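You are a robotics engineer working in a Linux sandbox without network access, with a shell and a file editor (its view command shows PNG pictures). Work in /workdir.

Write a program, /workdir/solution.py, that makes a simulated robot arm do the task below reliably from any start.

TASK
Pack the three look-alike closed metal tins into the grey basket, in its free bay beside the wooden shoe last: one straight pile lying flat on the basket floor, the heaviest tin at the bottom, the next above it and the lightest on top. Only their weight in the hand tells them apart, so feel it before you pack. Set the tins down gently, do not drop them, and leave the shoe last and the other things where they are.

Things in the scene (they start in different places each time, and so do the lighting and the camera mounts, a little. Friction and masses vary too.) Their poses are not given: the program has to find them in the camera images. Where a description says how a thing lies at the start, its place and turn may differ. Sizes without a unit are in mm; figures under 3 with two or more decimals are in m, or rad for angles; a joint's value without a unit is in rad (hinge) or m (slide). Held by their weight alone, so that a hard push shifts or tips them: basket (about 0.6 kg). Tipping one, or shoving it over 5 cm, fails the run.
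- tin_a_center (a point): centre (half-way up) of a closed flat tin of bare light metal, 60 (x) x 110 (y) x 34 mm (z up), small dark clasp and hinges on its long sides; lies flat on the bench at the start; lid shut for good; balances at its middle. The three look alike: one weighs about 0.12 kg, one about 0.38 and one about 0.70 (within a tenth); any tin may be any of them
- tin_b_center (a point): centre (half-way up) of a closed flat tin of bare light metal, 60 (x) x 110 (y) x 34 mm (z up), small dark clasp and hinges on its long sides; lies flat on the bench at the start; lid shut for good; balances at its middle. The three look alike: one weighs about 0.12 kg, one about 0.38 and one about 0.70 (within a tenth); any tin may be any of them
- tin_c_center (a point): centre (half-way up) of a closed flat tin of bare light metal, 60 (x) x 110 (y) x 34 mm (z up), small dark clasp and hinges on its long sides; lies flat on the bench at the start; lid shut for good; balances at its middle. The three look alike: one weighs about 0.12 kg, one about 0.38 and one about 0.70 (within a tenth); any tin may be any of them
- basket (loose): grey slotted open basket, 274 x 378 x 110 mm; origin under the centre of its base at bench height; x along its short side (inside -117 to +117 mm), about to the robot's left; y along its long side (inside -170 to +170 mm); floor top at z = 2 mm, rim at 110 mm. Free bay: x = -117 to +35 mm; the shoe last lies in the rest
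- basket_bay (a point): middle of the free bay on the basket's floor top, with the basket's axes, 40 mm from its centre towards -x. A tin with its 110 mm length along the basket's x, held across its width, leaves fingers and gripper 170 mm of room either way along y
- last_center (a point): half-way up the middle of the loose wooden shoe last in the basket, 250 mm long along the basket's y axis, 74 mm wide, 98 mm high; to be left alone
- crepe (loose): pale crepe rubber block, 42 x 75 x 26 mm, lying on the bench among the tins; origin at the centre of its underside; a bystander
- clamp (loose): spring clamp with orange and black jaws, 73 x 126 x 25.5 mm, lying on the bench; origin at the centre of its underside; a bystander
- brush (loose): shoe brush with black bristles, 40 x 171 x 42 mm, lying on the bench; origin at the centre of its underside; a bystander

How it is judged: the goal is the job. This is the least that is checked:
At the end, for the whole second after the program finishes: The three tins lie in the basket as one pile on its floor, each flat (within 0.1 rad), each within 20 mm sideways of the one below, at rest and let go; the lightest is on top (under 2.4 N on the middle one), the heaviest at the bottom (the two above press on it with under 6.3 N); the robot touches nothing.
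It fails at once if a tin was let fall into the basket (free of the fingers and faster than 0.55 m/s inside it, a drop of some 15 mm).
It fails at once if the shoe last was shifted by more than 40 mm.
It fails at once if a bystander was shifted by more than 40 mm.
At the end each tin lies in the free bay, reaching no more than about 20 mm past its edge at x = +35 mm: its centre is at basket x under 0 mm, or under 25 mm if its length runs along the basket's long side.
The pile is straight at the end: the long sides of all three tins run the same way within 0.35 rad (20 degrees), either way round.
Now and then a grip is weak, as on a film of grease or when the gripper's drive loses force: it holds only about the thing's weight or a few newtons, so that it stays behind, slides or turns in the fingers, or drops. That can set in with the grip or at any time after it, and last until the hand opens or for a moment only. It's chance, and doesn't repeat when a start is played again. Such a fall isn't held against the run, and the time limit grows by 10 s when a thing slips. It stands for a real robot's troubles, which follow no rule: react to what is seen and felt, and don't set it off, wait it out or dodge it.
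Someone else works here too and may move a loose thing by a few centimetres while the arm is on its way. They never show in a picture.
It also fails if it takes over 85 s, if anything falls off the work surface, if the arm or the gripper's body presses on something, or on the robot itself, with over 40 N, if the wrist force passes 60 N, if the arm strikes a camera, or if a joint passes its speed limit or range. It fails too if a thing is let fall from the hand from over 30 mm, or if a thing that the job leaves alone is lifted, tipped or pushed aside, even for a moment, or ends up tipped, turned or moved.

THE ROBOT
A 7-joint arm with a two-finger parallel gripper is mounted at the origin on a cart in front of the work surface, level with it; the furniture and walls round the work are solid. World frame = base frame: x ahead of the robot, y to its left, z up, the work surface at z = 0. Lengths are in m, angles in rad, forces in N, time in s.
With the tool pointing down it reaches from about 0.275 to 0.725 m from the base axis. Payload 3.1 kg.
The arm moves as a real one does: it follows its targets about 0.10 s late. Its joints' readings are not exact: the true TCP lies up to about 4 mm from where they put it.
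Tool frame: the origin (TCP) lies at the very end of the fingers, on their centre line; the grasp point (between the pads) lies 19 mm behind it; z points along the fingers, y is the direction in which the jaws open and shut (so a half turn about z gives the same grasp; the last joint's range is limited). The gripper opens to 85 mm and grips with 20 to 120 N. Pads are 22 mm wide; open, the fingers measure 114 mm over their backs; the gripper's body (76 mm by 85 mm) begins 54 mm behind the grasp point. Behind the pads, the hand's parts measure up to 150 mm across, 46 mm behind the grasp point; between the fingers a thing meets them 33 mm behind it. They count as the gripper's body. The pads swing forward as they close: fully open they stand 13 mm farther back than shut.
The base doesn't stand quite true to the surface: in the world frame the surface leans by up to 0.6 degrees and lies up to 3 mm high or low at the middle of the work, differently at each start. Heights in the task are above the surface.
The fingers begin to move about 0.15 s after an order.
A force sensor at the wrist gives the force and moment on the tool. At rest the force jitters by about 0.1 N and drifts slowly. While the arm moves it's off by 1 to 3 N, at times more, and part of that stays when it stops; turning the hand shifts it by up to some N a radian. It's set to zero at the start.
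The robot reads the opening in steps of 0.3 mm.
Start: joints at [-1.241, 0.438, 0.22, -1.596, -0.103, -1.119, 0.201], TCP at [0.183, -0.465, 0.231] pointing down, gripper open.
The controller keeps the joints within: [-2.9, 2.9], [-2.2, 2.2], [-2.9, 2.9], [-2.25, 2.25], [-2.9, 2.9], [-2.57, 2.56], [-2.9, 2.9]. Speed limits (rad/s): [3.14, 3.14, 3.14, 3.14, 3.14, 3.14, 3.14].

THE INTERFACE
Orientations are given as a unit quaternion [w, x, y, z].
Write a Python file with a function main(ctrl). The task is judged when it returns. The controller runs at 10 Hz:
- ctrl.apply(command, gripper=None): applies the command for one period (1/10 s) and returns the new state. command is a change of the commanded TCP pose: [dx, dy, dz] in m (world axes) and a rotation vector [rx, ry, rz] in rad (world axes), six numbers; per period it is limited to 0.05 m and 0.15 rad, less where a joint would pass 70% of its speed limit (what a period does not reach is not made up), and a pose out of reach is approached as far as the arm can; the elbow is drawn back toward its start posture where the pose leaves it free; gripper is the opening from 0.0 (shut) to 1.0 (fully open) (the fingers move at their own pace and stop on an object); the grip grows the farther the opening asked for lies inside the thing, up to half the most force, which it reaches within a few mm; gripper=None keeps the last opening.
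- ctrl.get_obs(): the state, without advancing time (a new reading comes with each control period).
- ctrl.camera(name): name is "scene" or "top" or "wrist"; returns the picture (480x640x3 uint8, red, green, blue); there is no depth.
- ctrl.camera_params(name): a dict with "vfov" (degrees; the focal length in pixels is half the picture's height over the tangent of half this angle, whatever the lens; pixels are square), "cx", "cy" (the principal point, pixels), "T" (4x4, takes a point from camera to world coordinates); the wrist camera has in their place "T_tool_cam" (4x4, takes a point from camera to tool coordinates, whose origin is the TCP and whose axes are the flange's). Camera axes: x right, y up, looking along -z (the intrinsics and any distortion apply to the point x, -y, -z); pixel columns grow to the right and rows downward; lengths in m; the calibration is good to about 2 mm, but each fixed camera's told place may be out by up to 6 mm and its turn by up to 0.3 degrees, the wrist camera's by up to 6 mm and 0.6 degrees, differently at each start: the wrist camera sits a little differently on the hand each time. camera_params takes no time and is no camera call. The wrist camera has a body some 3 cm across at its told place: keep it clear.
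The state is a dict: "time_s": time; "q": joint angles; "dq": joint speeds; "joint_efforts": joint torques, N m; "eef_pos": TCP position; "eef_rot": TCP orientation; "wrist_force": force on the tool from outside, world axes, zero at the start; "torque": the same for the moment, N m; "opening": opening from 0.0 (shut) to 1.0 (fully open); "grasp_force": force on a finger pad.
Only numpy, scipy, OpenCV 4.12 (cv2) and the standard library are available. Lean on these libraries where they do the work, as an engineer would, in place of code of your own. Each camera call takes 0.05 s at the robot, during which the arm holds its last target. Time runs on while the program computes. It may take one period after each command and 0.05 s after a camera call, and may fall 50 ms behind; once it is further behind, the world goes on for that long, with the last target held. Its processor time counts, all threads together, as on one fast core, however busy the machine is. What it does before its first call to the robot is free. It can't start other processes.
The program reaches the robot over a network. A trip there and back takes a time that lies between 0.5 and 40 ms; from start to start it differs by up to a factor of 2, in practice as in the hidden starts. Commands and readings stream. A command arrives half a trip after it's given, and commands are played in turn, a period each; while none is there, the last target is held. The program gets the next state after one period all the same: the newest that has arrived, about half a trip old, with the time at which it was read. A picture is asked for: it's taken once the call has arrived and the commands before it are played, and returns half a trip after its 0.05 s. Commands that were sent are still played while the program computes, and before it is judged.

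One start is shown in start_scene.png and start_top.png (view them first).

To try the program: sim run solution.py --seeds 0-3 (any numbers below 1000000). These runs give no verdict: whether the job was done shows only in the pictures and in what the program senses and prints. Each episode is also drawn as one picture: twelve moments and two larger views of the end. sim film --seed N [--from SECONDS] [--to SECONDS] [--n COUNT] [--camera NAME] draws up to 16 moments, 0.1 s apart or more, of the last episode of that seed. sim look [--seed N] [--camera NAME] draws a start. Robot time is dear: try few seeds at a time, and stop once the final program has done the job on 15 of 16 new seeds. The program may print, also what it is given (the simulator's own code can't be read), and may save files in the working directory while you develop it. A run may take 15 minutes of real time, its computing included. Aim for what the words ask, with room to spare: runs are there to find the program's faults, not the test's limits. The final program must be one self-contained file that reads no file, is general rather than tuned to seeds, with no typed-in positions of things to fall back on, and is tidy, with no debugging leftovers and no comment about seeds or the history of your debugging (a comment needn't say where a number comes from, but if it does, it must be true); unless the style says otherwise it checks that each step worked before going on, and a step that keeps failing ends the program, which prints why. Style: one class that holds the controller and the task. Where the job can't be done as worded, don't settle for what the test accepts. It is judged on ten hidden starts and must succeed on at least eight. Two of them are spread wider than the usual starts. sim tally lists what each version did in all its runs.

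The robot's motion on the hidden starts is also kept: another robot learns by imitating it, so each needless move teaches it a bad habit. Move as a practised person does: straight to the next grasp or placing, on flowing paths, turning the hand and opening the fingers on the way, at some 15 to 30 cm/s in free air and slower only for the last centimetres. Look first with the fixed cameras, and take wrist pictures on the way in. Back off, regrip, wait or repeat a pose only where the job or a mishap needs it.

```bash
cd /workdir; ls -la; sim --help; nproc; python3 -V
```

View /workdir/start_scene.png

View /workdir/start_top.png

```text
total 940
drwxr-xr-x  3 agent agent   4096 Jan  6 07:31 .
drwxr-xr-x 23 root  root    4096 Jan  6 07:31 ..
drwxr-xr-x  2 agent agent   4096 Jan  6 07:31 pics
-rw-r--r--  1 agent agent 442512 Jan  1  1970 start_scene.png
-rw-r--r--  1 agent agent 503777 Jan  1  1970 start_top.png
usage: sim [-h] {run,look,film,tally} ...

positional arguments:
  {run,look,film,tally}

options:
  -h, --help            show this help message and exit
4
Python 3.13.15
```

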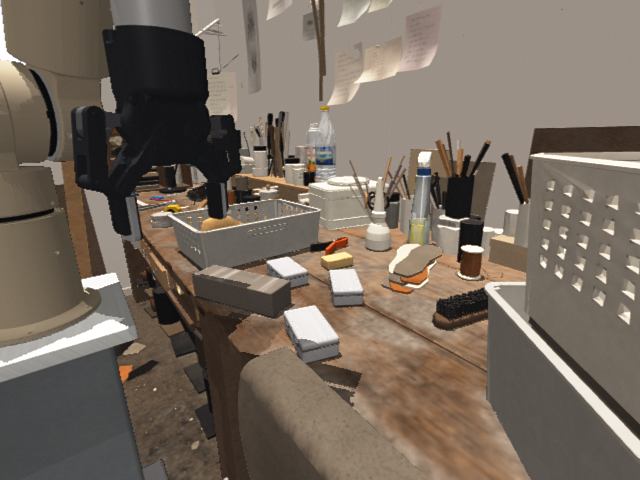

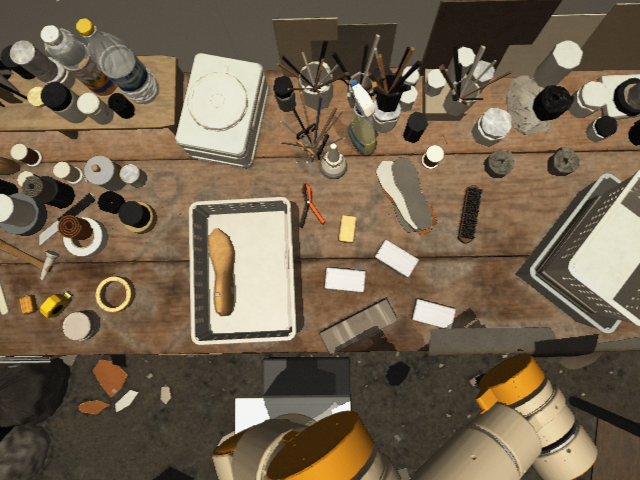

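```bash
cd /workdir; for c in run look film tally; do sim $c --help; done; sim look --seed 1 --camera top;  sim look --seed 1 --camera wrist; ls pics; python3 -c "import cv2,scipy;print(cv2.__version__)"
```

```text
usage: sim run [-h] [--seeds SEEDS] [--film] program

positional arguments:
  program

options:
  -h, --help     show this help message and exit
  --seeds SEEDS
  --film
usage: sim look [-h] [--seed SEED] [--camera CAMERA]

options:
  -h, --help       show this help message and exit
  --seed SEED
  --camera CAMERA
usage: sim film [-h] [--seed SEED] [--from START] [--to STOP] [--n N]
                [--camera CAMERA]

options:
  -h, --help       show this help message and exit
  --seed SEED
  --from START
  --to STOP
  --n N
  --camera CAMERA
usage: sim tally [-h] [program]

positional arguments:
  program

options:
  -h, --help  show this help message and exit
picture: /workdir/pics/look_1.png
picture: /workdir/pics/look_2.png
look_1.png
look_2.png
4.12.0
```

View /workdir/pics/look_1.png

View /workdir/pics/look_2.png

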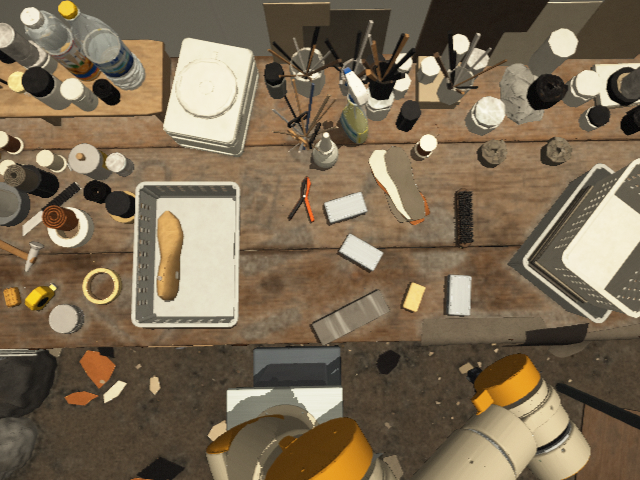

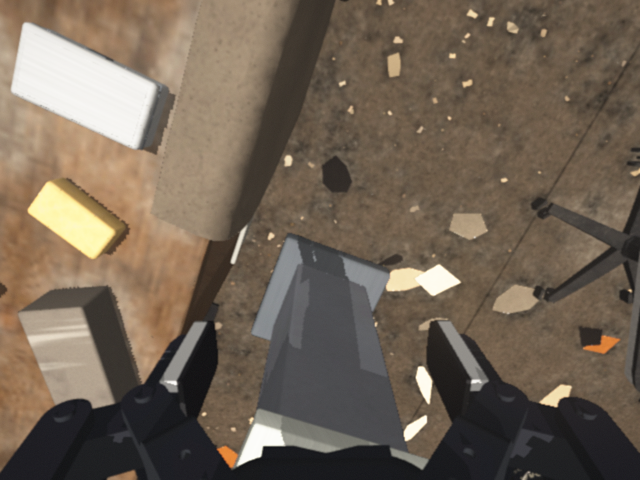

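```bash
cd /workdir; mkdir -p data; cat > probe.py <<'E'
import numpy as np, pickle, time, os
def main(ctrl):
    d={'obs':ctrl.get_obs()}
    for n in ('top','scene','wrist'):
        d[n]=ctrl.camera(n); d[n+'_p']=ctrl.camera_params(n)
    k=len([f for f in os.listdir('data') if f.startswith('s_')])
    name='data/s_%d.pkl'%int(d['top'].astype(np.int64).sum())
    pickle.dump(d,open(name,'wb'))
    print(name)
    if k==0:
        print(d['obs']); 
        for n in ('top','scene','wrist'): print(d[n+'_p'])
E
sim run probe.py --seeds 0-15; ls data
```

```text
seed 0: ran (1.52 s)
  peaks (forces smoothed over 0.04 s; joint_speed as a share of its limit): {'wrist_N': 0.23, 'joint_speed': 0.0}
  printed:
    data/s_102442032.pkl
seed 1: ran (1.53 s)
  peaks (forces smoothed over 0.04 s; joint_speed as a share of its limit): {'wrist_N': 0.41, 'joint_speed': 0.0}
  printed:
    data/s_96686349.pkl
    {'time_s': 0.0, 'q': array([-1.24068432,  0.44521843,  0.2205692 , -1.60166105, -0.10169922,
           -1.1193574 ,  0.20129883]), 'dq': array([-0.00928701, -0.00334269, -0.00786665,  0.00334035, -0.00273074,
           -0.00078849,  0.00031799]), 'joint_efforts': array([ 4.38365310e-01, -6.23002550e+01, -3.20473464e+00,  2.07893738e+01,
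           -1.81945637e+00, -3.99335097e-02,  8.65203735e-03]), 'eef_pos': array([ 0.18163322, -0.46155764,  0.2257905 ]), 'eef_rot': array([-0.00410321,  0.82638372, -0.56306751, -0.00529975]), 'wrist_force': array([0., 0., 0.]), 'torque': array([ 0.00478907, -0.01095716,  0.00324179]), 'grasp_force': 0.0, 'opening': 1.0012177985948476}
    {'vfov': 52.779379545209224, 'cx': 325.876009034182, 'cy': 234.58428557193707, 'T': array([[-0.01919931,  0.99644596, -0.08201726,  0.45602505],
           [-0.99980005, -0.01867563,  0.00714745, -0.10594697],
           [ 0.00559032,  0.08213809,  0.99660528,  1.36466191],
           [ 0.        ,  0.        ,  0.        ,  1.        ]])}
    {'vfov': 71.06314379263738, 'cx': 320.6777549963193, 'cy': 237.4473608865346, 'T': array([[ 0.81805176,  0.18384918, -0.54496861,  0.14038123],
           [-0.57506663,  0.24585956, -0.78028933, -0.77124589],
           [-0.00946981,  0.95171033,  0.30685137,  0.31776756],
           [ 0.        ,  0.        ,  0.        ,  1.        ]])}
    {'vfov': 66.08800268131937, 'cx': 316.83676006819593, 'cy': 240.28344001907232, 'T_tool_cam': array([[ 6.92049330e-05,  9.44686543e-01,  3.27974589e-01,
             8.42663557e-02],
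           [ 9.99999980e-01, -1.27285566e-04,  1.55621903e-04,
            -5.80634472e-03],
           [ 1.88760349e-04,  3.27974572e-01, -9.44686532e-01,
            -1.41616114e-01],
           [ 0.00000000e+00,  0.00000000e+00,  0.00000000e+00,
             1.00000000e+00]])}
seed 2: ran (1.51 s)
  peaks (forces smoothed over 0.04 s; joint_speed as a share of its limit): {'wrist_N': 0.4, 'joint_speed': 0.0}
  printed:
    data/s_100125962.pkl
seed 3: ran (1.52 s)
  peaks (forces smoothed over 0.04 s; joint_speed as a share of its limit): {'wrist_N': 0.22, 'joint_speed': 0.0}
  printed:
    data/s_100185600.pkl
seed 4: ran (1.55 s)
  peaks (forces smoothed over 0.04 s; joint_speed as a share of its limit): {'wrist_N': 0.22, 'joint_speed': 0.0}
  printed:
    data/s_100448704.pkl
seed 5: ran (1.56 s)
  peaks (forces smoothed over 0.04 s; joint_speed as a share of its limit): {'wrist_N': 0.23, 'joint_speed': 0.0}
  printed:
    data/s_96019430.pkl
seed 6: ran (1.51 s)
  peaks (forces smoothed over 0.04 s; joint_speed as a share of its limit): {'wrist_N': 0.41, 'joint_speed': 0.0}
  printed:
    data/s_87285222.pkl
seed 7: ran (1.51 s)
  peaks (forces smoothed over 0.04 s; joint_speed as a share of its limit): {'wrist_N': 0.42, 'joint_speed': 0.0}
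  printed:
    data/s_85938000.pkl
seed 8: ran (1.54 s)
  peaks (forces smoothed over 0.04 s; joint_speed as a share of its limit): {'wrist_N': 0.42, 'joint_speed': 0.0}
  printed:
    data/s_101271908.pkl
seed 9: ran (1.53 s)
  peaks (forces smoothed over 0.04 s; joint_speed as a share of its limit): {'wrist_N': 0.28, 'joint_speed': 0.0}
  printed:
    data/s_98585120.pkl
seed 10: ran (1.53 s)
  peaks (forces smoothed over 0.04 s; joint_speed as a share of its limit): {'wrist_N': 0.22, 'joint_speed': 0.0}
  printed:
    data/s_107248473.pkl
seed 11: ran (1.52 s)
  peaks (forces smoothed over 0.04 s; joint_speed as a share of its limit): {'wrist_N': 0.22, 'joint_speed': 0.0}
  printed:
    data/s_99610654.pkl
seed 12: ran (1.56 s)
  peaks (forces smoothed over 0.04 s; joint_speed as a share of its limit): {'wrist_N': 0.29, 'joint_speed': 0.0}
  printed:
    data/s_98609436.pkl
seed 13: ran (1.51 s)
  peaks (forces smoothed over 0.04 s; joint_speed as a share of its limit): {'wrist_N': 0.4, 'joint_speed': 0.0}
  printed:
    data/s_102786335.pkl
seed 14: ran (1.52 s)
  peaks (forces smoothed over 0.04 s; joint_speed as a share of its limit): {'wrist_N': 0.22, 'joint_speed': 0.0}
  printed:
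    data/s_105623318.pkl
seed 15: ran (1.55 s)
  peaks (forces smoothed over 0.04 s; joint_speed as a share of its limit): {'wrist_N': 0.22, 'joint_speed': 0.0}
  printed:
    data/s_102134528.pkl
16 run
s_100125962.pkl
s_100185600.pkl
s_100448704.pkl
s_101271908.pkl
s_102134528.pkl
s_102442032.pkl
s_102786335.pkl
s_105623318.pkl
s_107248473.pkl
s_85938000.pkl
s_87285222.pkl
s_96019430.pkl
s_96686349.pkl
s_98585120.pkl
s_98609436.pkl
s_99610654.pkl
```

```bash
cd /workdir; i=0; for s in 102442032 96686349 100125962 100185600 100448704 96019430 87285222 85938000 101271908 98585120 107248473 99610654 98609436 102786335 105623318 102134528; do mv data/s_$s.pkl data/start$i.pkl; i=$((i+1)); done
cat > mos.py <<'E'
import pickle,cv2,numpy as np
D=[pickle.load(open(f'data/start{i}.pkl','rb')) for i in range(16)]
for k in (0,1):
  t=[cv2.resize(d['top'][120:380,90:530],None,fx=1.6,fy=1.6,interpolation=cv2.INTER_CUBIC) for d in D[8*k:8*k+8]]
  cv2.imwrite(f'pics/m{k}.png',np.vstack([np.hstack(t[i:i+2]) for i in range(0,8,2)])[...,::-1])
t=[d['scene'][150:420,120:540] for d in D]
cv2.imwrite(f'pics/m2.png',np.vstack([np.hstack(t[i:i+4]) for i in range(0,16,4)])[...,::-1])
for d in D: print(d['top_p']['T'][:3,3].round(3),round(d['top_p']['vfov'],1),d['scene_p']['T'][:3,3].round(3),d['wrist_p']['T_tool_cam'][:3,3].round(3),d['obs']['eef_pos'].round(3),d['top_p'].keys())
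E
python3 mos.py
```

View /workdir/pics/m0.png

View /workdir/pics/m1.png

View /workdir/pics/m2.png

```text
[ 0.445 -0.104  1.371] 52.8 [ 0.122 -0.792  0.31 ] [ 0.084 -0.006 -0.142] [ 0.182 -0.462  0.229] dict_keys(['vfov', 'cx', 'cy', 'T'])
[ 0.456 -0.106  1.365] 52.8 [ 0.14  -0.771  0.318] [ 0.084 -0.006 -0.142] [ 0.182 -0.462  0.226] dict_keys(['vfov', 'cx', 'cy', 'T'])
[ 0.429 -0.124  1.392] 52.8 [ 0.116 -0.792  0.314] [ 0.084 -0.006 -0.142] [ 0.182 -0.462  0.226] dict_keys(['vfov', 'cx', 'cy', 'T'])
[ 0.432 -0.119  1.384] 52.8 [ 0.123 -0.779  0.315] [ 0.084 -0.006 -0.142] [ 0.182 -0.462  0.229] dict_keys(['vfov', 'cx', 'cy', 'T'])
[ 0.455 -0.106  1.364] 52.8 [ 0.135 -0.767  0.342] [ 0.084 -0.006 -0.142] [ 0.182 -0.463  0.229] dict_keys(['vfov', 'cx', 'cy', 'T'])
[ 0.422 -0.12   1.389] 52.8 [ 0.129 -0.765  0.306] [ 0.084 -0.006 -0.142] [ 0.182 -0.462  0.229] dict_keys(['vfov', 'cx', 'cy', 'T'])
[ 0.439 -0.129  1.395] 52.8 [ 0.142 -0.763  0.341] [ 0.084 -0.006 -0.142] [ 0.182 -0.462  0.226] dict_keys(['vfov', 'cx', 'cy', 'T'])
[ 0.44  -0.109  1.361] 52.8 [ 0.106 -0.786  0.302] [ 0.084 -0.006 -0.142] [ 0.182 -0.462  0.226] dict_keys(['vfov', 'cx', 'cy', 'T'])
[ 0.425 -0.101  1.382] 52.8 [ 0.108 -0.77   0.333] [ 0.084 -0.006 -0.142] [ 0.182 -0.462  0.226] dict_keys(['vfov', 'cx', 'cy', 'T'])
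[ 0.428 -0.108  1.388] 52.8 [ 0.12  -0.757  0.316] [ 0.084 -0.006 -0.142] [ 0.183 -0.464  0.227] dict_keys(['vfov', 'cx', 'cy', 'T'])
[ 0.443 -0.117  1.397] 52.8 [ 0.111 -0.77   0.312] [ 0.084 -0.006 -0.142] [ 0.182 -0.462  0.229] dict_keys(['vfov', 'cx', 'cy', 'T'])
[ 0.417 -0.105  1.358] 52.8 [ 0.108 -0.765  0.33 ] [ 0.084 -0.006 -0.142] [ 0.182 -0.463  0.229] dict_keys(['vfov', 'cx', 'cy', 'T'])
[ 0.417 -0.109  1.393] 52.8 [ 0.136 -0.773  0.328] [ 0.084 -0.006 -0.142] [ 0.183 -0.464  0.227] dict_keys(['vfov', 'cx', 'cy', 'T'])
[ 0.453 -0.126  1.371] 52.8 [ 0.128 -0.773  0.314] [ 0.084 -0.006 -0.142] [ 0.182 -0.462  0.226] dict_keys(['vfov', 'cx', 'cy', 'T'])
[ 0.415 -0.107  1.361] 52.8 [ 0.126 -0.773  0.31 ] [ 0.084 -0.006 -0.142] [ 0.182 -0.463  0.229] dict_keys(['vfov', 'cx', 'cy', 'T'])
[ 0.422 -0.134  1.358] 52.8 [ 0.102 -0.779  0.3  ] [ 0.084 -0.006 -0.142] [ 0.182 -0.462  0.229] dict_keys(['vfov', 'cx', 'cy', 'T'])
```

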